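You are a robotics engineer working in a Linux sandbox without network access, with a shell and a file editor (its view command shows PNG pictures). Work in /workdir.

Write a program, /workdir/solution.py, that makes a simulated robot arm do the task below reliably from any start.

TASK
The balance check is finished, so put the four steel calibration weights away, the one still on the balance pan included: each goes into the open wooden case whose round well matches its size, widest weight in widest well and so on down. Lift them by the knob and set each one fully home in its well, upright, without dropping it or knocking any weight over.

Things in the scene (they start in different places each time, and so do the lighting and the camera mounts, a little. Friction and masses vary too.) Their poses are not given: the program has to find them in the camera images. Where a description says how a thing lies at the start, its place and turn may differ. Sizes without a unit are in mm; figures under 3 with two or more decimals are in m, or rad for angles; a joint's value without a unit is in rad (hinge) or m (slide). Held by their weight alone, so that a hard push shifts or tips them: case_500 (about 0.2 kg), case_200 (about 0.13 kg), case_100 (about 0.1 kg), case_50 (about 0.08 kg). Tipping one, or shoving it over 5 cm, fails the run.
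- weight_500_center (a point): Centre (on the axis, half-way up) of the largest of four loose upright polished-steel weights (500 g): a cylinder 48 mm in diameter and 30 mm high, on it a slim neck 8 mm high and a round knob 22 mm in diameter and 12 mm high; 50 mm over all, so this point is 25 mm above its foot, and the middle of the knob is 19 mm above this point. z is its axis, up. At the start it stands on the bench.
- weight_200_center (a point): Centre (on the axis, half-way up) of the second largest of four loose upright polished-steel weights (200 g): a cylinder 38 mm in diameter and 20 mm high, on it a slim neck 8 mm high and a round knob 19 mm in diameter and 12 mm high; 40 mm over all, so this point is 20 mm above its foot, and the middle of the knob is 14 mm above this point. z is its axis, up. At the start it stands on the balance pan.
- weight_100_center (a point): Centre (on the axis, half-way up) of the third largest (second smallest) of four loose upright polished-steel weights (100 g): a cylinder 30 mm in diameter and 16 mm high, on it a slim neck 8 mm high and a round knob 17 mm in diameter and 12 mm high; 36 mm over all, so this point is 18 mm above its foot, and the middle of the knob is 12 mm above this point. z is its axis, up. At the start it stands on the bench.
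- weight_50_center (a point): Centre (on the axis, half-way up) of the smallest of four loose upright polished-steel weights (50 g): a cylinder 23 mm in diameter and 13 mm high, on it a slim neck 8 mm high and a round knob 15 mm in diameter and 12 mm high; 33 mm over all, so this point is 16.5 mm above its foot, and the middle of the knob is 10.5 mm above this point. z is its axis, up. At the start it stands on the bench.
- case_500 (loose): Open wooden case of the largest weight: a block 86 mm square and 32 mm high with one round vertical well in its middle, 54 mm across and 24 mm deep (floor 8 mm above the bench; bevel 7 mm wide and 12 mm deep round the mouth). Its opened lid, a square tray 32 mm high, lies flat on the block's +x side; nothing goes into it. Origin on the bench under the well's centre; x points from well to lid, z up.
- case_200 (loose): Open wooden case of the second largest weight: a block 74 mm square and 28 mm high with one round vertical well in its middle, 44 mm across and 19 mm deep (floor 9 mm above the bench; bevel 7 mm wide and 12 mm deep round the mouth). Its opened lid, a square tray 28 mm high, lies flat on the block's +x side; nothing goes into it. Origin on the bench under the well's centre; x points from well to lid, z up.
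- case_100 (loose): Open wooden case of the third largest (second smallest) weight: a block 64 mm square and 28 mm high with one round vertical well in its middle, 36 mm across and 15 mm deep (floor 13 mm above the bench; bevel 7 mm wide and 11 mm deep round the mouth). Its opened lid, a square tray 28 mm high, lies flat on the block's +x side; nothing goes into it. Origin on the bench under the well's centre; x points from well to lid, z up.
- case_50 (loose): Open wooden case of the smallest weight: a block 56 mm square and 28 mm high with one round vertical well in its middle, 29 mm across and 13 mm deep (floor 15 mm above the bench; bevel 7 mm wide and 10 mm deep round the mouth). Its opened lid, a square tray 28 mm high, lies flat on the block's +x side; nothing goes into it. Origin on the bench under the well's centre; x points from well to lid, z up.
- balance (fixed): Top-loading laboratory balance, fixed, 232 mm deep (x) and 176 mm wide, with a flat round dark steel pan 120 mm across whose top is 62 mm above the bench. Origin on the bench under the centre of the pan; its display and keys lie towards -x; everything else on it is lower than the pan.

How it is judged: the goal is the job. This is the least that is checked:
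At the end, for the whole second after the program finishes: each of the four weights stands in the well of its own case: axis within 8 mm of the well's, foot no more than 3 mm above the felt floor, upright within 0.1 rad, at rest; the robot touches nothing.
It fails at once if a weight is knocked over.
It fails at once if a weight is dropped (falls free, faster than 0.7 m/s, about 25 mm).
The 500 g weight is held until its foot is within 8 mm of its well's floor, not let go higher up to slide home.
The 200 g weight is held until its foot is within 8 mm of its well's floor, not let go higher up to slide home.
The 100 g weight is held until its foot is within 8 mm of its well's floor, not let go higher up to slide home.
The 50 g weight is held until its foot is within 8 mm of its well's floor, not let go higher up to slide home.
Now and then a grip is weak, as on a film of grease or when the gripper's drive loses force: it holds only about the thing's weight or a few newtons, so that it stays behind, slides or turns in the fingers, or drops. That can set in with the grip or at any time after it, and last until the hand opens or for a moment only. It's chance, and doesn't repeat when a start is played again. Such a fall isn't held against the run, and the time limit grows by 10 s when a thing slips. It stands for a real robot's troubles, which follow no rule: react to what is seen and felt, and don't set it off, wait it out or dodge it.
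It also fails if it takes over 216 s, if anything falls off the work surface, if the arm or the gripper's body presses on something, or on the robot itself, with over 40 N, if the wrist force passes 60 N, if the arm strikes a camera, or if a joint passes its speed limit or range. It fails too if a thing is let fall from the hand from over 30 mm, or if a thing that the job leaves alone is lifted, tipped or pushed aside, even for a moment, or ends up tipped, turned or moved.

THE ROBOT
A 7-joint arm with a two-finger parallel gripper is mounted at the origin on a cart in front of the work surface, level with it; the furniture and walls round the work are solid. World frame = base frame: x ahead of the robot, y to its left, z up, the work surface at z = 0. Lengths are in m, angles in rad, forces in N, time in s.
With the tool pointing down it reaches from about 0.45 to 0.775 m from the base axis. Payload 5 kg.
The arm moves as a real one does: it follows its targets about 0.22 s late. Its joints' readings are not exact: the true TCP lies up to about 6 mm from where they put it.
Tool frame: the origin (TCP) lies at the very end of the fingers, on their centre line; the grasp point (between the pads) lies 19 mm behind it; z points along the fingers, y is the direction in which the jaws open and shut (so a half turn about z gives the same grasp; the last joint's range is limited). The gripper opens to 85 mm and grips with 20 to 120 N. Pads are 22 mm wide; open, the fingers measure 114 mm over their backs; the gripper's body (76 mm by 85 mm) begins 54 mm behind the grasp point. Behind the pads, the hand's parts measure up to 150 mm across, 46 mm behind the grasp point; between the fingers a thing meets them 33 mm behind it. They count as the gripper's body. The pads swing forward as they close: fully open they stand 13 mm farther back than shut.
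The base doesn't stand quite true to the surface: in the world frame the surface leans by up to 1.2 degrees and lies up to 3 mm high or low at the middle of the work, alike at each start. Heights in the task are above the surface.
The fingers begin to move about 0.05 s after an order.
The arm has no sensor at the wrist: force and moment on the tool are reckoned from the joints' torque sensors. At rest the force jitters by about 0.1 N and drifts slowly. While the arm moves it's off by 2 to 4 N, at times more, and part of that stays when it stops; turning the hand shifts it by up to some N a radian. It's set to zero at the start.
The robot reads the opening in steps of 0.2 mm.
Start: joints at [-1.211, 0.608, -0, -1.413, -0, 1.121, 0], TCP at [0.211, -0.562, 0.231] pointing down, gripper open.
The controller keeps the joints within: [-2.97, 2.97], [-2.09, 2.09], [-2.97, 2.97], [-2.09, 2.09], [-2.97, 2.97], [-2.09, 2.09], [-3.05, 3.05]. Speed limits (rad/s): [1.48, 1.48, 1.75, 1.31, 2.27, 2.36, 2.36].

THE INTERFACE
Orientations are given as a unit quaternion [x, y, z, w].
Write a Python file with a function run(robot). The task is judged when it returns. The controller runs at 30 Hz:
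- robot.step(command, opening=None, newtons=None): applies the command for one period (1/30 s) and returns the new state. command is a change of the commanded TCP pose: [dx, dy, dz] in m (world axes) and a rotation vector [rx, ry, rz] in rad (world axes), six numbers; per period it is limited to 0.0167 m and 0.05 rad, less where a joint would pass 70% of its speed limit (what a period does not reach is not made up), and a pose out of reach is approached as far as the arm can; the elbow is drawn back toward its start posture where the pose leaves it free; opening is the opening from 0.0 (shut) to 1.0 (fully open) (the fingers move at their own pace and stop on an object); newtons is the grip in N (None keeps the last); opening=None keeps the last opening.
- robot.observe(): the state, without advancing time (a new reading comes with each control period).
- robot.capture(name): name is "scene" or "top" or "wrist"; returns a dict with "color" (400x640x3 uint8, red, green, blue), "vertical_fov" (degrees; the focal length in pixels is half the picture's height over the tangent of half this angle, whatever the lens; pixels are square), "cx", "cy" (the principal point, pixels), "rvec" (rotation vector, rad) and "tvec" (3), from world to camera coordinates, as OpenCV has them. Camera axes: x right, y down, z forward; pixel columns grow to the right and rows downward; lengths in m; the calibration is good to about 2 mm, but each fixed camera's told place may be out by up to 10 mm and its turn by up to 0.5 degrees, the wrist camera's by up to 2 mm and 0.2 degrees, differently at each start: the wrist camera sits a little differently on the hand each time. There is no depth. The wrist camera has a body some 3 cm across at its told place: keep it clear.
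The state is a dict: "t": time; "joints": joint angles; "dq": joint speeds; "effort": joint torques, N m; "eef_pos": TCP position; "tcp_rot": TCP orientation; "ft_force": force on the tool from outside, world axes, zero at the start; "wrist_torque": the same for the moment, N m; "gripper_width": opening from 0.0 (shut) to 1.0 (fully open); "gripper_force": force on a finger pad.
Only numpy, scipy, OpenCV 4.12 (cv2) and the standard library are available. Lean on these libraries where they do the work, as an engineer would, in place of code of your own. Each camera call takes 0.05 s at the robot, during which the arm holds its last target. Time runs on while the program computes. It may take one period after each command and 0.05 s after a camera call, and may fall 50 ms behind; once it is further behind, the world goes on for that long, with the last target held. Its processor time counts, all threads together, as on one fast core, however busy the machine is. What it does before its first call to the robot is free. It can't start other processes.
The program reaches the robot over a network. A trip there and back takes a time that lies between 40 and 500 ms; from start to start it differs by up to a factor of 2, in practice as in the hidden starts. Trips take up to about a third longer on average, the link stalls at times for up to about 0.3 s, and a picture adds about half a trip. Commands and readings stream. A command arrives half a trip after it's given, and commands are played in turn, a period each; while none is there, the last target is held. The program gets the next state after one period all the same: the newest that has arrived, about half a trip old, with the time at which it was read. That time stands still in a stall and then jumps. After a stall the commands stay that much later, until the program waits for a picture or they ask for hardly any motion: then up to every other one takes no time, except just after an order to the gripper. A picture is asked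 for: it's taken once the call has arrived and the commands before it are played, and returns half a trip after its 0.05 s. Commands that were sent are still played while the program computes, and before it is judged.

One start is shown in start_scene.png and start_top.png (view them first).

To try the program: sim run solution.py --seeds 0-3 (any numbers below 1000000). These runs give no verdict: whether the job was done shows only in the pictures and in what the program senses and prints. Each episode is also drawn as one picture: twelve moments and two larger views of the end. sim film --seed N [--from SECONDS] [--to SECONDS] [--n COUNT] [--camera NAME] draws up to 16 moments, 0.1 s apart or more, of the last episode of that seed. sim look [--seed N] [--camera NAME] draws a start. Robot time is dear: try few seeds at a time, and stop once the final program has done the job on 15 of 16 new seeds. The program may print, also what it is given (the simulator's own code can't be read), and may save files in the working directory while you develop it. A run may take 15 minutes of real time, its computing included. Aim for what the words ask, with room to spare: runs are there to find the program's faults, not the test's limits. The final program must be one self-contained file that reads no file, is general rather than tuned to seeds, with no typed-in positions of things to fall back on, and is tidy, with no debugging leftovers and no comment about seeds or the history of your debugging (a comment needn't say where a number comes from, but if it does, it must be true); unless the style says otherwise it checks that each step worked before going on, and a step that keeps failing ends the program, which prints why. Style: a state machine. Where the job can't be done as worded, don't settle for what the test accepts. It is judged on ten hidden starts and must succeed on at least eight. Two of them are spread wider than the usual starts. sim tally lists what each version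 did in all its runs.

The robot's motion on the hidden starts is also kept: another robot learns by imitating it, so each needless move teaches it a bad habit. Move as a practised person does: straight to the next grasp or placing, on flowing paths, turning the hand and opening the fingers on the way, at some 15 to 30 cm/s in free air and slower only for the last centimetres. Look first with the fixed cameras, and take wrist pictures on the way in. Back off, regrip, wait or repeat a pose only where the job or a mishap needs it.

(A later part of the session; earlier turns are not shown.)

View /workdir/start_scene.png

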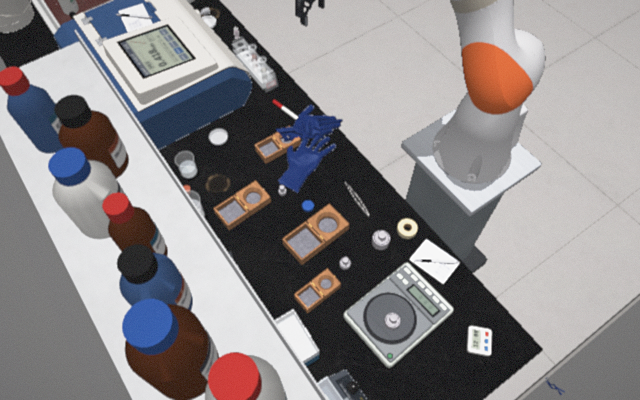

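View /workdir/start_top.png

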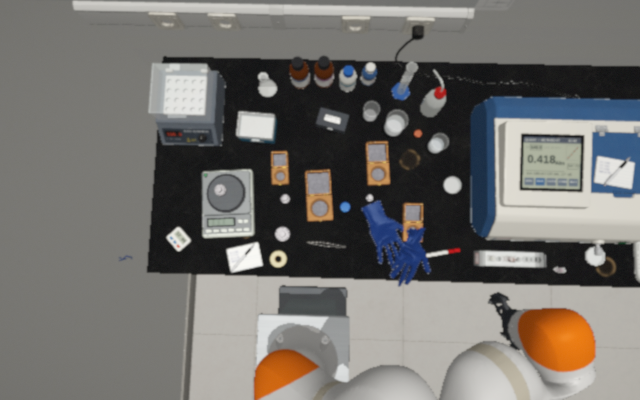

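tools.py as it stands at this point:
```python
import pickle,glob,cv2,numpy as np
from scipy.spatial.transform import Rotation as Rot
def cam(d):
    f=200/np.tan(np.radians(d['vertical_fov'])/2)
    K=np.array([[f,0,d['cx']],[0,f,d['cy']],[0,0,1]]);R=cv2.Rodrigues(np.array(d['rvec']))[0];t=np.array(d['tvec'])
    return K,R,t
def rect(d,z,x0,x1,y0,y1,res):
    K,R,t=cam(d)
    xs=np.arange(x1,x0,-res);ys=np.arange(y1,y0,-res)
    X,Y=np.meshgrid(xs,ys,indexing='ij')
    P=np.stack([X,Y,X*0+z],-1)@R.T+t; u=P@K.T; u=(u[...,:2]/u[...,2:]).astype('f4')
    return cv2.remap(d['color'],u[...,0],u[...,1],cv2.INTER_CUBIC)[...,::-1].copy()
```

```bash
cd /workdir; cat > p1_vision.py <<'E'
"""Put four calibration weights away in their cases.

The fixed cameras give the layout to a centimetre or two. On the way in to
each knob and each well one wrist picture is taken, and the thing's known
shape is fitted to its edges. Each weight is lowered until the well's floor is
felt. A state machine runs the job and recovers weights that slip.
"""
import itertools
from collections import namedtuple
from dataclasses import dataclass

import cv2
import numpy as np
from scipy.ndimage import gaussian_filter1d, maximum_filter
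from scipy.spatial import ConvexHull
from scipy.spatial.transform import Rotation

cv2.setNumThreads(1)

# ---------------------------------------------------------------- the things

Size = namedtuple("Size", "radius body knob side rim well floor bevel")
SIZES = {
    500: Size(0.0240, 0.030, 0.0110, 0.086, 0.032, 0.0270, 0.008, 0.012),
    200: Size(0.0190, 0.020, 0.0095, 0.074, 0.028, 0.0220, 0.009, 0.012),
    100: Size(0.0150, 0.016, 0.0085, 0.064, 0.028, 0.0180, 0.013, 0.011),
    50: Size(0.0115, 0.013, 0.0075, 0.056, 0.028, 0.0145, 0.015, 0.010),
}
ON_PAN = 200
NECK, KNOB = 0.008, 0.012       # heights above a weight's shoulder
GROOVE = 0.84                   # dark ring on the shoulder, share of the radius
FACETS = 0.987                  # mean radius of the faceted steel, share of nominal
BEVEL_WIDTH = 0.007
LID_GAP, LID_WALL = 0.003, 0.007
PAN_RADIUS, PAN_HEIGHT = 0.060, 0.062
BALANCE_HALF = np.array([0.116, 0.088])
BALANCE_SHIFT = -0.034          # middle of the housing from the pan, along its x
REACH = (0.41, 0.81)            # radii between which things are looked for
UP = np.array([0.0, 0.0, 1.0])


class Failure(Exception):
    """The job cannot go on."""


@dataclass
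class Pose:
    """Origin and orientation of a thing."""
    pos: np.ndarray
    rot: np.ndarray

    def to_world(self, points):
        return points @ self.rot.T + self.pos

    def to_local(self, points):
        return (points - self.pos) @ self.rot

    def moved(self, shift):
        return Pose(self.pos + shift, self.rot)

    @property
    def yaw(self):
        return np.arctan2(self.rot[1, 0], self.rot[0, 0])


def upright(pos, yaw=0.0):
    return Pose(np.array(pos, float), Rotation.from_rotvec(yaw * UP).as_matrix())


def circle(radius, z, angles):
    return np.column_stack([radius * np.cos(angles), radius * np.sin(angles),
                            np.full(len(angles), z)])


def ramp(value, low, high):
    return np.clip((value - low) / (high - low), 0.0, 1.0)


def weight_height(size):
    return size.body + NECK + KNOB


# ------------------------------------------------------------------ pictures

class View:
    """One calibrated picture and the colour channels drawn from it."""

    def __init__(self, shot):
        self.rgb = shot["color"].astype(np.float32)
        self.height, self.width = self.rgb.shape[:2]
        self.focal = self.height / 2 / np.tan(np.radians(shot["vertical_fov"]) / 2)
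        self.centre = np.array([shot["cx"], shot["cy"]])
        rot = Rotation.from_rotvec(np.array(shot["rvec"])).as_matrix().T
        self.pose = Pose(-rot @ np.asarray(shot["tvec"]), rot)
        red, green, blue = cv2.split(self.rgb)
        self.pale = np.minimum(np.minimum(red, green), blue)    # high on steel
        self.warm = red - blue                                  # high on wood
        self.glove = ((blue - red > 0.4 * blue) & (blue > 70)).astype(np.float32)

    def project(self, points):
        local = self.pose.to_local(points)
        return self.focal * local[..., :2] / local[..., 2:] + self.centre

    def on_level(self, pixel, z):
        """The point at height z that is seen at a pixel."""
        ray = self.pose.rot @ np.append((pixel - self.centre) / self.focal, 1.0)
        return self.pose.pos + ray * (z - self.pose.pos[2]) / ray[2]

    def scale(self, point):
        """Pixels per metre at a point."""
        return self.focal / self.pose.to_local(point)[2]

    def shows(self, pixels, margin):
        limit = np.array([self.width, self.height]) - 1 - margin
        return np.all((pixels >= margin) & (pixels <= limit), axis=-1)


def sample(image, pixels):
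    """Interpolate an image at a two-dimensional array of pixel positions."""
    return cv2.remap(image, pixels.astype(np.float32), None, cv2.INTER_LINEAR,
                     borderMode=cv2.BORDER_REPLICATE)


def blur(image, sigma):
    return cv2.GaussianBlur(image, (0, 0), sigma)


# ---------------------------------------- the layout, from the fixed cameras

CELL = 0.003
GRID = np.stack(np.meshgrid(np.arange(0.15, 1.0, CELL), np.arange(-0.72, 0.72, CELL),
                            indexing="ij"), axis=-1)
RADII = np.linalg.norm(GRID, axis=-1)
IN_REACH = (RADII > REACH[0]) & (RADII < REACH[1]) & (GRID[..., 0] > 0.3)


@dataclass
class Block:
    """A footprint (a rectangle grown by a radius) and the height of its top."""
    pose: Pose
    half: np.ndarray
    radius: float
    top: float

    def distance(self, xy):
        local = (xy - self.pose.pos[:2]) @ self.pose.rot[:2, :2]
        outside = np.maximum(np.abs(local) - self.half, 0.0)
        return np.linalg.norm(outside, axis=-1) - self.radius


def case_block(size, pose):
    middle = pose.moved(pose.rot[:, 0] * (size.side + LID_GAP) / 2)
    half = np.array([size.side + LID_GAP / 2, size.side / 2])
    return Block(middle, half, 0.0, pose.pos[2] + size.rim)


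def balance_block(pose):
    middle = pose.moved(pose.rot[:, 0] * BALANCE_SHIFT)
    return Block(middle, BALANCE_HALF, 0.0, pose.pos[2] + PAN_HEIGHT)


def plan_view(view, image, z):
    """An image redrawn on GRID, true to scale for things at height z."""
    return sample(image, view.project(np.dstack([GRID, np.full(RADII.shape, z)])))


def patch_grid(reach):
    steps = np.arange(-round(reach / CELL), round(reach / CELL) + 1) * CELL
    return np.stack(np.meshgrid(steps, steps, indexing="ij"), axis=-1)


def share(mask):
    """A kernel that takes the mean over a mask."""
    return (mask / mask.sum()).astype(np.float32)


def best_cell(score, allowed):
    return np.unravel_index(np.argmax(np.where(allowed, score, -np.inf)), score.shape)


def case_kernel(size, yaw):
    """Scores wood on a case's face and rim, against wood on its felt and round it."""
    xy = patch_grid(1.5 * size.side + 0.03)
    pose = upright([0, 0, 0], yaw)
    local = xy @ pose.rot[:2, :2]
    outside = case_block(size, pose).distance(xy)
    in_lid = np.abs(local - [size.side + LID_GAP, 0]).max(axis=-1) - size.side / 2
    radius = np.linalg.norm(xy, axis=-1)
    wood = (outside <= 0) & (radius > size.well) & (in_lid > -LID_WALL)
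    return (share(wood) - 0.4 * share(radius < size.well - CELL)
            - 0.4 * share(in_lid < -LID_WALL - CELL)
            - share((outside > CELL) & (outside < 3.5 * CELL)))


CASE_YAWS = np.arange(-0.8, 0.81, 0.08)
CASE_KERNELS = {name: [case_kernel(size, yaw) for yaw in CASE_YAWS]
                for name, size in SIZES.items()}


def find_cases(top):
    red, green, blue = cv2.split(top.rgb)
    wood = plan_view(top, ramp(np.minimum(red - green, green - blue), 12, 32), 0.025)
    seeds = (blur(wood, 6) > 0.15) & IN_REACH
    if not seeds.any():
        raise Failure("no wooden case in sight")
    left, upper, width, height = cv2.boundingRect(seeds.astype(np.uint8))
    box = np.s_[max(upper - 20, 0):upper + height + 40, max(left - 20, 0):left + width + 20]
    wood, grid, allowed = wood[box], GRID[box], IN_REACH[box]

    options = []
    for name in SIZES:
        scores = np.array([cv2.filter2D(wood, -1, kernel, borderType=cv2.BORDER_CONSTANT)
                           for kernel in CASE_KERNELS[name]])
        score = np.where(allowed, scores.max(axis=0), -1)
        peaks = np.argwhere((score == maximum_filter(score, 21)) & (score > 0.15))
        peaks = sorted(map(tuple, peaks), key=lambda cell: -score[cell])[:5]
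        options.append([(score[cell], upright([*grid[cell], 0],
                                              CASE_YAWS[scores[:, cell[0], cell[1]].argmax()]))
                        for cell in peaks])

    def apart(choice):
        blocks = [case_block(size, pose) for size, (_, pose) in zip(SIZES.values(), choice)]
        return all(a.distance(b.pose.pos[:2]) > 0.015
                   for a, b in itertools.permutations(blocks, 2))

    ranked = sorted(itertools.product(*options), key=lambda c: -sum(s for s, _ in c))
    choice = next(filter(apart, ranked), None)
    if choice is None:
        raise Failure("could not tell four cases apart")
    return {name: pose for name, (_, pose) in zip(SIZES, choice)}


def find_balance(top):
    """The balance, by the dark ring round its pan, and the foot of the weight on it."""
    pale = plan_view(top, top.pale, PAN_HEIGHT)
    xy = patch_grid(0.17)
    radius = np.linalg.norm(xy, axis=-1) - PAN_RADIUS

    def band(inner, outer):
        return cv2.filter2D(pale, -1, share((radius > inner) & (radius < outer)))

    ring = band(0.0, 0.006)
    cell = best_cell(np.minimum(band(-0.012, -0.004), band(0.010, 0.017)) - ring, IN_REACH)
    pan = np.array([*GRID[cell], 0.0])

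    around = sample(top.pale, top.project(np.dstack([xy + pan[:2], np.full(radius.shape, 0.05)])))
    yaw = max(np.arange(-1.0, 1.0, 0.04), key=lambda angle: np.minimum(around, 110)[
        balance_block(upright([0, 0, 0], angle)).distance(xy) <= 0].mean())

    size = SIZES[ON_PAN]
    pale = plan_view(top, top.pale, PAN_HEIGHT + size.body)
    disc = cv2.filter2D(pale, -1, share(np.linalg.norm(patch_grid(0.02), axis=-1) < size.radius))
    cell = best_cell(disc, np.linalg.norm(GRID - pan[:2], axis=-1) < PAN_RADIUS - 0.012)
    return upright(pan, yaw), np.array([*GRID[cell], PAN_HEIGHT])


def steel_map(view):
    """Brightness of whatever is neither coloured nor as dark as the bench."""
    high = view.rgb.max(axis=2)
    bench = np.percentile(plan_view(view, view.pale, 0.0)[IN_REACH], 35)
    colour = blur(high - view.pale, 0.7) / (blur(high, 0.7) + 1)
    return (np.maximum(view.pale - bench, 0) * (1 - ramp(colour, 0.2, 0.4))).astype(np.float32)


def match_blob(view, steel, size, foot, reach):
    """How well a weight's silhouette covers a bright blob near foot, and where.

    A glove may hide the body at little cost, but not the knob.
    """
    zoom, half = 3, 14
    middle = view.project(foot + size.body * UP)
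    turn = np.linspace(0, 2 * np.pi, 24, endpoint=False)

    def silhouette(radius, low, high):
        points = foot + np.vstack([circle(radius, low, turn), circle(radius, high, turn)])
        pixels = (view.project(points) - middle + half) * zoom
        mask = np.zeros((2 * half * zoom + 1,) * 2, np.uint8)
        cv2.fillConvexPoly(mask, cv2.convexHull(np.int32(pixels * 16)), 1, shift=4)
        return mask

    knob = silhouette(size.knob, size.body + NECK, weight_height(size))
    whole = knob | silhouette(size.radius, 0.0, size.body)
    around = cv2.dilate(whole, cv2.getStructuringElement(cv2.MORPH_ELLIPSE, (19, 19))) - whole

    slack = int(reach * view.scale(foot) * zoom)
    steps = np.arange(-half * zoom - slack, half * zoom + slack + 1) / zoom
    pixels = middle + np.stack(np.meshgrid(steps, steps), axis=-1)
    bright = sample(steel, pixels)
    level = max(bright[half * zoom:-half * zoom, half * zoom:-half * zoom].max(), 50)
    bright = np.float32(ramp(bright / level, 0.2, 0.5))
    hidden = sample(view.glove, pixels) * (1 - bright)

    def total(image, mask):
        return cv2.matchTemplate(image, np.float32(mask), cv2.TM_CCORR)

    excused = 0.75 * total(hidden, whole - knob)
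    score = total(bright, whole) / (whole.sum() - excused + total(bright, around))
    _, best, _, at = cv2.minMaxLoc(score)
    found = view.on_level(middle + (np.array(at) - slack) / zoom, foot[2] + size.body)
    return best, found - size.body * UP


def find_weights(top, scene, names, blocks):
    """Feet of the named weights on the bench clear of blocks, and the cameras' disagreement."""
    steel_top, steel_scene = steel_map(top), steel_map(scene)
    plan = plan_view(top, steel_top, 0.025)
    blobs = np.max([blur(plan, s) - blur(plan, 2 * s) for s in (1.8, 3.2, 5.5)], axis=0)
    cells = np.argwhere((blobs == maximum_filter(blobs, 9)) & (blobs > 10) & IN_REACH)
    cells = [tuple(cell) for cell in cells
             if all(block.distance(GRID[tuple(cell)]) > 0.008 for block in blocks)]
    spots = [np.array([*GRID[cell], 0.0]) for cell in sorted(cells, key=lambda c: -blobs[c])[:14]]

    def judge(name, spot):
        above, foot = match_blob(top, steel_top, SIZES[name], spot, 0.012)
        if above < 0.35:
            return above / 2, foot, foot
        aslant, other = match_blob(scene, steel_scene, SIZES[name], foot, 0.035)
        return (above + aslant) / 2, foot, other

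    def merit(choice):
        if any(np.linalg.norm(a[1] - b[1]) < 0.025 for a, b in itertools.combinations(choice, 2)):
            return -np.inf
        return sum(score for score, _, _ in choice)

    options = [sorted((judge(name, spot) for spot in spots), key=lambda o: -o[0])[:5]
               for name in names]
    choice = max(itertools.product(*options), key=merit, default=None)
    if choice is None or merit(choice) < 0:
        raise Failure("could not find the weights on the bench")
    return ({name: foot for name, (_, foot, _) in zip(names, choice)},
            np.median([other - foot for _, foot, other in choice], axis=0))


E
cat > regs.py <<'E'
# approximate calibration for the 'look' pictures, by registering them to one calibrated picture
from tools import *
import os
ref=pickle.load(open(sorted(glob.glob('data/g_*'))[0],'rb'))
sift=cv2.SIFT_create(contrastThreshold=0.02); out={}
for f in glob.glob('looks/top_*'):
    s=int(f.split('_')[1][:-4]); out[s]={}
    for c in('top','scene'):
        im=cv2.imread(f'looks/{c}_{s}.png')[...,::-1].copy(); K,R,t=cam(ref[c])
        P=np.array([[.28,.55,0],[.82,.55,0],[.82,-.9,0],[.28,-.9,0]]) if c=='scene' else np.array([[.25,.6,0],[1,.6,0],[1,-.9,0],[.25,-.9,0]])
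        u=(P@R.T+t)@K.T; m=np.zeros((400,640),'u1'); cv2.fillConvexPoly(m,np.int32(u[:,:2]/u[:,2:]),255)
        k0,d0=sift.detectAndCompute(ref[c]['color'],m);k1,d1=sift.detectAndCompute(im,None)
        M=[a for a,b in cv2.BFMatcher().knnMatch(d0,d1,2) if a.distance<.8*b.distance]
        a=np.array([k0[x.queryIdx].pt for x in M]);b=np.array([k1[x.trainIdx].pt for x in M])
        ok=np.linalg.norm(a-b,axis=1)<35;a=a[ok];b=b[ok]
        H,i=cv2.estimateAffinePartial2D(a,b,ransacReprojThreshold=2.5);i=i.ravel()>0
        ray=lambda p:(lambda v:v/np.linalg.norm(v,axis=1)[:,None])(np.c_[p,np.ones(len(p))]@np.linalg.inv(K).T)
        dR=Rot.align_vectors(ray(b[i]),ray(a[i]))[0].as_matrix()
        out[s][c]=dict(ref[c],color=im,rvec=Rot.from_matrix(dR@R).as_rotvec(),tvec=dR@t)
for n,f in enumerate(sorted(glob.glob('data/g_*'))): out[n]=pickle.load(open(f,'rb'))
pickle.dump(out,open('data/looks.pkl','wb'))
E
python3 regs.py
cat > t_layout.py <<'E'
import sys,time,pickle
exec(open('p1_vision.py').read().replace('''    return ({name: foot for''','''    print('  ',[[round(float(o[0]),2) for o in op[:4]] for op in options],[round(float(c[0]),2) for c in choice],end=' ')\n    return ({name: foot for''').replace('''    return {name: pose for name, (_''','''    print([round(float(c[0]),2) for c in choice],end=' ')\n    return {name: pose for name, (_'''))
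D=pickle.load(open('data/looks.pkl','rb')); ims=[]
col={500:(0,0,255),200:(0,255,0),100:(0,255,255),50:(255,0,255)}
for s in sorted(D):
    if s<int(sys.argv[1]):continue
    print(s,end=' ');t0=time.process_time()
    top,scene=View(D[s]['top']),View(D[s]['scene'])
    cases=find_cases(top);t1=time.process_time(); bal,w=find_balance(top);t2=time.process_time()
    bl=[case_block(SIZES[n],p) for n,p in cases.items()]+[balance_block(bal)]
    W,off=find_weights(top,scene,[500,100,50],bl);W[200]=w
    print((off*1000).round()[:2],'%.2f %.2f %.2f'%(t1-t0,t2-t1,time.process_time()-t2))
    im=cv2.resize(D[s]['top']['color'][...,::-1],None,fx=1.5,fy=1.5,interpolation=cv2.INTER_CUBIC)
    dr=lambda P,c:cv2.polylines(im,[np.int32(((top.project(P)+.5)*1.5-.5)*16)],True,c,1,cv2.LINE_AA,4)
    for b,c in zip(bl,list(col.values())+[(255,255,0)]):
        dr(b.pose.to_world(np.c_[b.half*[[1,1],[1,-1],[-1,-1],[-1,1]],[b.top]*4]),c)
    for n,f in W.items(): dr(f+circle(SIZES[n].radius+.005,SIZES[n].body,np.linspace(0,6.28,20)),col[n])
    im=im[150:420,255:735].copy();cv2.putText(im,str(s),(5,15),0,.5,(255,255,255));ims.append(im)
while len(ims)%24: ims.append(ims[0]*0)
for k in range(len(ims)//24): cv2.imwrite(f'm{k}.png',np.vstack([np.hstack(ims[i:i+4]) for i in range(k*24,k*24+24,4)]))
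E
python3 t_layout.py 0
```

View /workdir/m0.png

View /workdir/m1.png

```text
0 [0.79, 0.68, 0.76, 0.78]    [[0.89, 0.77, 0.68, 0.68], [0.85, 0.64, 0.54, 0.54], [0.82, 0.62, 0.49, 0.48]] [0.89, 0.85, 0.82] [15. -8.] 0.19 0.06 0.30
1 [0.72, 0.69, 0.73, 0.76]    [[0.88, 0.77, 0.7, 0.68], [0.75, 0.67, 0.58, 0.55], [0.86, 0.77, 0.62, 0.51]] [0.88, 0.75, 0.86] [-7. 14.] 0.19 0.06 0.32
2 [0.79, 0.77, 0.73, 0.67]    [[0.87, 0.77, 0.69, 0.68], [0.85, 0.64, 0.54, 0.54], [0.84, 0.62, 0.5, 0.5]] [0.87, 0.85, 0.84] [-19.   3.] 0.23 0.06 0.29
3 [0.75, 0.69, 0.72, 0.72]    [[0.85, 0.77, 0.7, 0.69], [0.82, 0.67, 0.58, 0.56], [0.81, 0.62, 0.5, 0.48]] [0.85, 0.82, 0.81] [5. 5.] 0.17 0.05 0.30
4 [0.77, 0.6, 0.73, 0.74]    [[0.82, 0.77, 0.69, 0.68], [0.8, 0.64, 0.55, 0.55], [0.79, 0.63, 0.51, 0.51]] [0.82, 0.8, 0.79] [ 16. -11.] 0.18 0.05 0.29
5 [0.8, 0.84, 0.79, 0.82]    [[0.85, 0.79, 0.71, 0.68], [0.84, 0.59, 0.56, 0.55], [0.81, 0.62, 0.51, 0.5]] [0.85, 0.84, 0.81] [12. -3.] 0.17 0.05 0.30
6 [0.8, 0.83, 0.78, 0.79]    [[0.87, 0.78, 0.7, 0.69], [0.83, 0.64, 0.58, 0.56], [0.84, 0.71, 0.51, 0.49]] [0.87, 0.83, 0.84] [13. -9.] 0.21 0.06 0.30
7 [0.72, 0.72, 0.73, 0.62]    [[0.86, 0.77, 0.69, 0.68], [0.84, 0.6, 0.56, 0.55], [0.79, 0.68, 0.5, 0.5]] [0.86, 0.84, 0.79] [20. -1.] 0.21 0.05 0.30
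8 [0.8, 0.81, 0.81, 0.74]    [[0.84, 0.78, 0.71, 0.68], [0.83, 0.66, 0.59, 0.56], [0.78, 0.63, 0.51, 0.49]] [0.84, 0.83, 0.78] [16. -8.] 0.19 0.06 0.30
9 [0.86, 0.75, 0.8, 0.79]    [[0.9, 0.78, 0.71, 0.69], [0.87, 0.64, 0.58, 0.56], [0.84, 0.63, 0.51, 0.51]] [0.9, 0.87, 0.84] [14. -6.] 0.21 0.05 0.31
10 [0.88, 0.85, 0.82, 0.8]    [[0.89, 0.79, 0.71, 0.68], [0.84, 0.59, 0.59, 0.56], [0.83, 0.64, 0.51, 0.49]] [0.89, 0.84, 0.83] [14.  4.] 0.17 0.05 0.31
11 [0.76, 0.77, 0.79, 0.8]    [[0.91, 0.78, 0.68, 0.67], [0.87, 0.65, 0.57, 0.54], [0.87, 0.59, 0.51, 0.49]] [0.91, 0.87, 0.87] [ 15. -11.] 0.18 0.05 0.30
12 [0.83, 0.83, 0.81, 0.8]    [[0.86, 0.78, 0.71, 0.69], [0.84, 0.63, 0.59, 0.56], [0.82, 0.62, 0.51, 0.5]] [0.86, 0.84, 0.82] [12. -4.] 0.18 0.05 0.31
13 [0.76, 0.74, 0.77, 0.74]    [[0.89, 0.77, 0.68, 0.68], [0.87, 0.64, 0.55, 0.55], [0.84, 0.62, 0.48, 0.48]] [0.89, 0.87, 0.84] [13. -7.] 0.21 0.06 0.29
14 [0.75, 0.79, 0.73, 0.76]    [[0.81, 0.76, 0.71, 0.68], [0.76, 0.58, 0.56, 0.55], [0.76, 0.69, 0.51, 0.48]] [0.81, 0.76, 0.76] [13. -7.] 0.18 0.05 0.30
15 [0.74, 0.82, 0.76, 0.71]    [[0.78, 0.7, 0.69, 0.67], [0.85, 0.66, 0.58, 0.56], [0.84, 0.68, 0.6, 0.51]] [0.78, 0.85, 0.84] [18. -9.] 0.21 0.05 0.29
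16 [0.87, 0.81, 0.64, 0.84]    [[0.88, 0.79, 0.71, 0.69], [0.84, 0.6, 0.56, 0.55], [0.81, 0.61, 0.52, 0.51]] [0.88, 0.84, 0.81] [11. -1.] 0.17 0.05 0.31
17 [0.8, 0.76, 0.76, 0.75]    [[0.89, 0.78, 0.69, 0.68], [0.89, 0.64, 0.55, 0.54], [0.86, 0.62, 0.5, 0.48]] [0.89, 0.89, 0.86] [16. -3.] 0.18 0.05 0.30
18 [0.83, 0.88, 0.74, 0.83]    [[0.86, 0.78, 0.71, 0.7], [0.81, 0.6, 0.58, 0.56], [0.8, 0.63, 0.51, 0.5]] [0.86, 0.81, 0.8] [10. -7.] 0.23 0.05 0.32
19 [0.72, 0.81, 0.84, 0.85]    [[0.88, 0.79, 0.71, 0.69], [0.86, 0.59, 0.59, 0.56], [0.82, 0.63, 0.51, 0.49]] [0.88, 0.86, 0.82] [14.  5.] 0.19 0.05 0.30
20 [0.62, 0.81, 0.8, 0.82]    [[0.9, 0.77, 0.68, 0.68], [0.91, 0.67, 0.59, 0.58], [0.85, 0.61, 0.54, 0.5]] [0.9, 0.91, 0.85] [15.  0.] 0.21 0.05 0.31
21 [0.84, 0.78, 0.8, 0.83]    [[0.85, 0.79, 0.7, 0.69], [0.82, 0.59, 0.56, 0.55], [0.79, 0.66, 0.51, 0.49]] [0.85, 0.82, 0.79] [12. -6.] 0.18 0.06 0.33
22 [0.8, 0.85, 0.83, 0.78]    [[0.83, 0.78, 0.69, 0.69], [0.82, 0.64, 0.56, 0.55], [0.81, 0.62, 0.48, 0.47]] [0.83, 0.82, 0.81] [14. -3.] 0.21 0.05 0.31
23 [0.7, 0.86, 0.86, 0.86]    [[0.92, 0.78, 0.71, 0.68], [0.9, 0.64, 0.58, 0.57], [0.86, 0.62, 0.51, 0.5]] [0.92, 0.9, 0.86] [10. -2.] 0.21 0.06 0.32
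24 [0.74, 0.74, 0.75, 0.76]    [[0.85, 0.78, 0.69, 0.68], [0.69, 0.58, 0.57, 0.55], [0.82, 0.51, 0.51, 0.51]] [0.85, 0.58, 0.82] [15. -5.] 0.19 0.06 0.32
25 [0.88, 0.84, 0.79, 0.83]    [[0.93, 0.79, 0.71, 0.68], [0.89, 0.64, 0.58, 0.56], [0.89, 0.64, 0.55, 0.55]] [0.93, 0.89, 0.89] [12.  6.] 0.21 0.06 0.30
26 [0.83, 0.84, 0.68, 0.81]    [[0.85, 0.77, 0.7, 0.7], [0.86, 0.61, 0.58, 0.56], [0.81, 0.65, 0.51, 0.51]] [0.85, 0.86, 0.81] [11. -7.] 0.17 0.05 0.29
27 [0.84, 0.79, 0.81, 0.78]    [[0.87, 0.78, 0.71, 0.69], [0.84, 0.57, 0.56, 0.55], [0.62, 0.49, 0.49, 0.49]] [0.87, 0.84, 0.49] [ 9. -7.] 0.18 0.06 0.30
28 [0.76, 0.8, 0.73, 0.79]    [[0.77, 0.7, 0.69, 0.68], [0.85, 0.61, 0.59, 0.57], [0.79, 0.65, 0.52, 0.5]] [0.77, 0.85, 0.79] [ 14. -11.] 0.16 0.05 0.30
29 [0.79, 0.82, 0.77, 0.81]    [[0.89, 0.78, 0.68, 0.68], [0.85, 0.67, 0.56, 0.54], [0.83, 0.62, 0.5, 0.5]] [0.89, 0.85, 0.83] [17. -8.] 0.18 0.06 0.30
30 [0.81, 0.7, 0.79, 0.82]    [[0.9, 0.79, 0.73, 0.68], [0.84, 0.61, 0.59, 0.56], [0.82, 0.64, 0.51, 0.48]] [0.9, 0.84, 0.82] [11. -4.] 0.19 0.06 0.31
31 [0.79, 0.69, 0.79, 0.76]    [[0.86, 0.78, 0.7, 0.69], [0.81, 0.6, 0.58, 0.57], [0.79, 0.64, 0.51, 0.5]] [0.86, 0.81, 0.79] [14.  2.] 0.20 0.05 0.29
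32 [0.77, 0.79, 0.75, 0.73]    [[0.87, 0.78, 0.69, 0.68], [0.68, 0.64, 0.57, 0.55], [0.83, 0.63, 0.51, 0.48]] [0.87, 0.68, 0.83] [12.  1.] 0.18 0.05 0.29
33 [0.65, 0.82, 0.8, 0.78]    [[0.86, 0.78, 0.69, 0.68], [0.81, 0.6, 0.57, 0.55], [0.81, 0.64, 0.5, 0.49]] [0.86, 0.81, 0.81] [20. -3.] 0.20 0.05 0.29
34 [0.56, 0.78, 0.8, 0.82]    [[0.86, 0.78, 0.7, 0.68], [0.82, 0.61, 0.57, 0.55], [0.79, 0.64, 0.5, 0.47]] [0.86, 0.82, 0.79] [14. -1.] 0.19 0.05 0.30
35 [0.64, 0.84, 0.81, 0.82]    [[0.88, 0.79, 0.69, 0.68], [0.88, 0.59, 0.57, 0.54], [0.84, 0.66, 0.5, 0.47]] [0.88, 0.88, 0.84] [18. -3.] 0.18 0.05 0.28
36 [0.86, 0.83, 0.82, 0.83]    [[0.88, 0.79, 0.71, 0.69], [0.84, 0.66, 0.58, 0.56], [0.84, 0.61, 0.52, 0.51]] [0.88, 0.84, 0.84] [19.  3.] 0.18 0.05 0.28
37 [0.84, 0.79, 0.81, 0.86]    [[0.85, 0.78, 0.7, 0.68], [0.82, 0.61, 0.58, 0.56], [0.81, 0.64, 0.51, 0.48]] [0.85, 0.82, 0.81] [10.  1.] 0.18 0.05 0.29
38 [0.74, 0.71, 0.78, 0.78]    [[0.86, 0.78, 0.7, 0.68], [0.83, 0.55, 0.55, 0.55], [0.63, 0.61, 0.58, 0.54]] [0.86, 0.83, 0.61] [ 17. -16.] 0.21 0.05 0.27
39 [0.81, 0.79, 0.85, 0.85]    [[0.87, 0.78, 0.7, 0.7], [0.82, 0.61, 0.59, 0.56], [0.8, 0.63, 0.51, 0.48]] [0.87, 0.82, 0.8] [12. -5.] 0.22 0.06 0.31
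40 [0.76, 0.81, 0.74, 0.76]    [[0.87, 0.77, 0.71, 0.7], [0.83, 0.63, 0.58, 0.57], [0.84, 0.62, 0.51, 0.5]] [0.87, 0.83, 0.84] [16. -7.] 0.16 0.06 0.31
41 [0.73, 0.73, 0.76, 0.72]    [[0.77, 0.71, 0.69, 0.68], [0.86, 0.59, 0.55, 0.54], [0.64, 0.51, 0.49, 0.47]] [0.77, 0.86, 0.51] [18. -3.] 0.20 0.06 0.32
42 [0.75, 0.81, 0.79, 0.77]    [[0.89, 0.78, 0.69, 0.67], [0.86, 0.64, 0.57, 0.55], [0.85, 0.64, 0.52, 0.51]] [0.89, 0.86, 0.85] [13. -9.] 0.19 0.05 0.27
43 [0.78, 0.84, 0.81, 0.82]    [[0.84, 0.78, 0.7, 0.68], [0.79, 0.59, 0.58, 0.55], [0.75, 0.61, 0.5, 0.5]] [0.84, 0.79, 0.75] [14. -3.] 0.18 0.06 0.33
```

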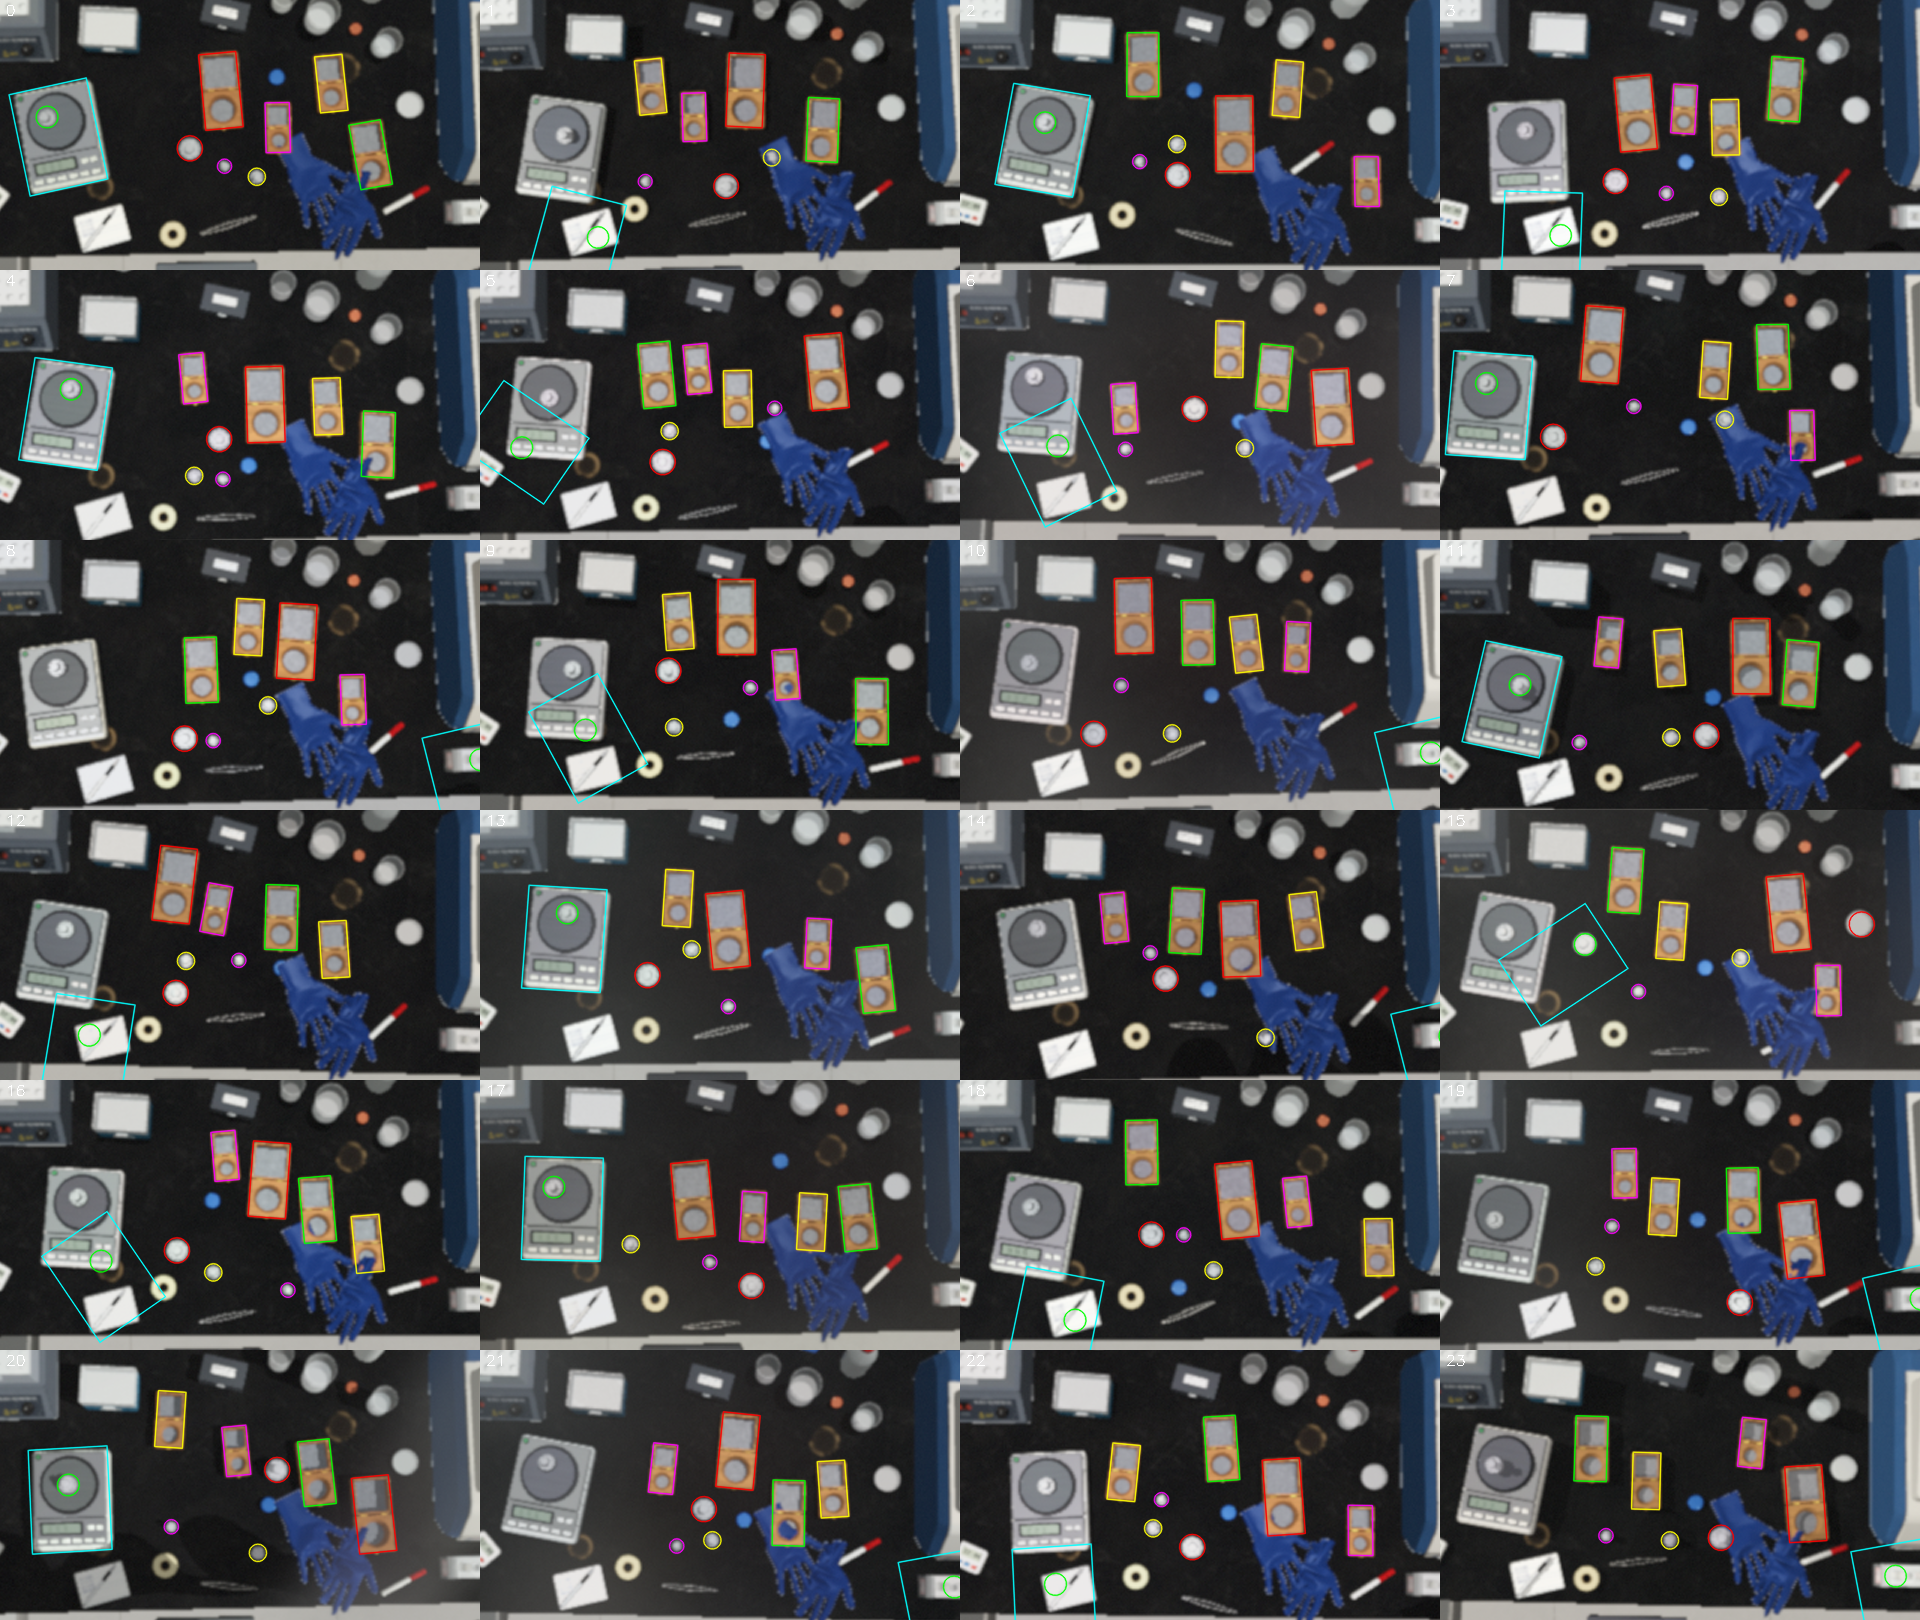

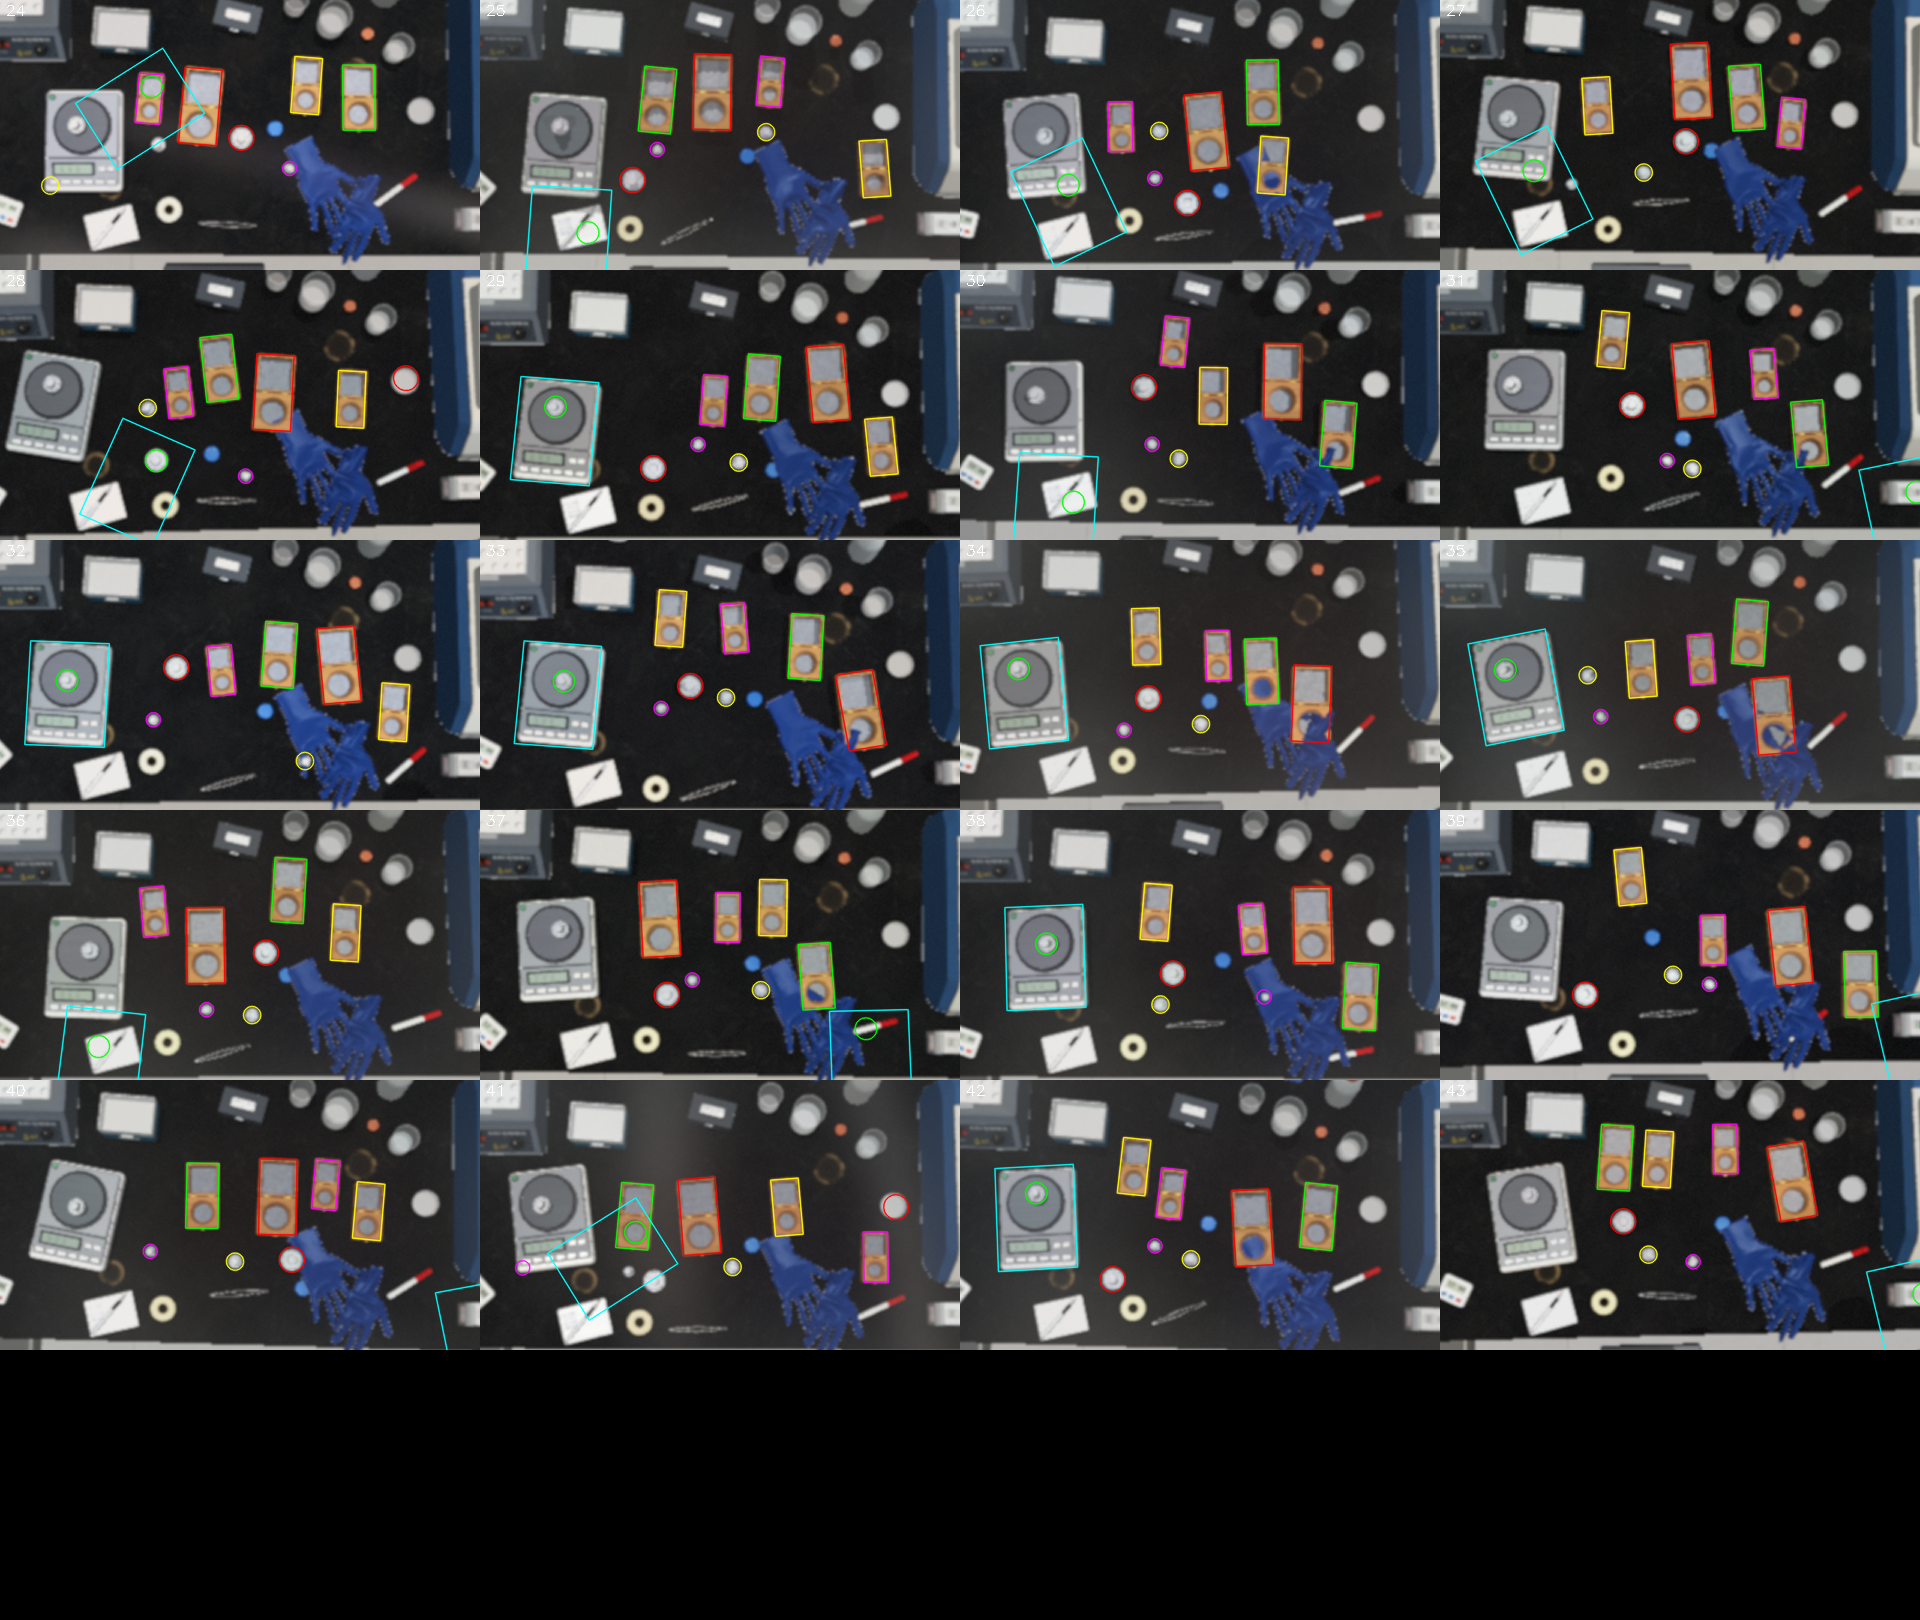

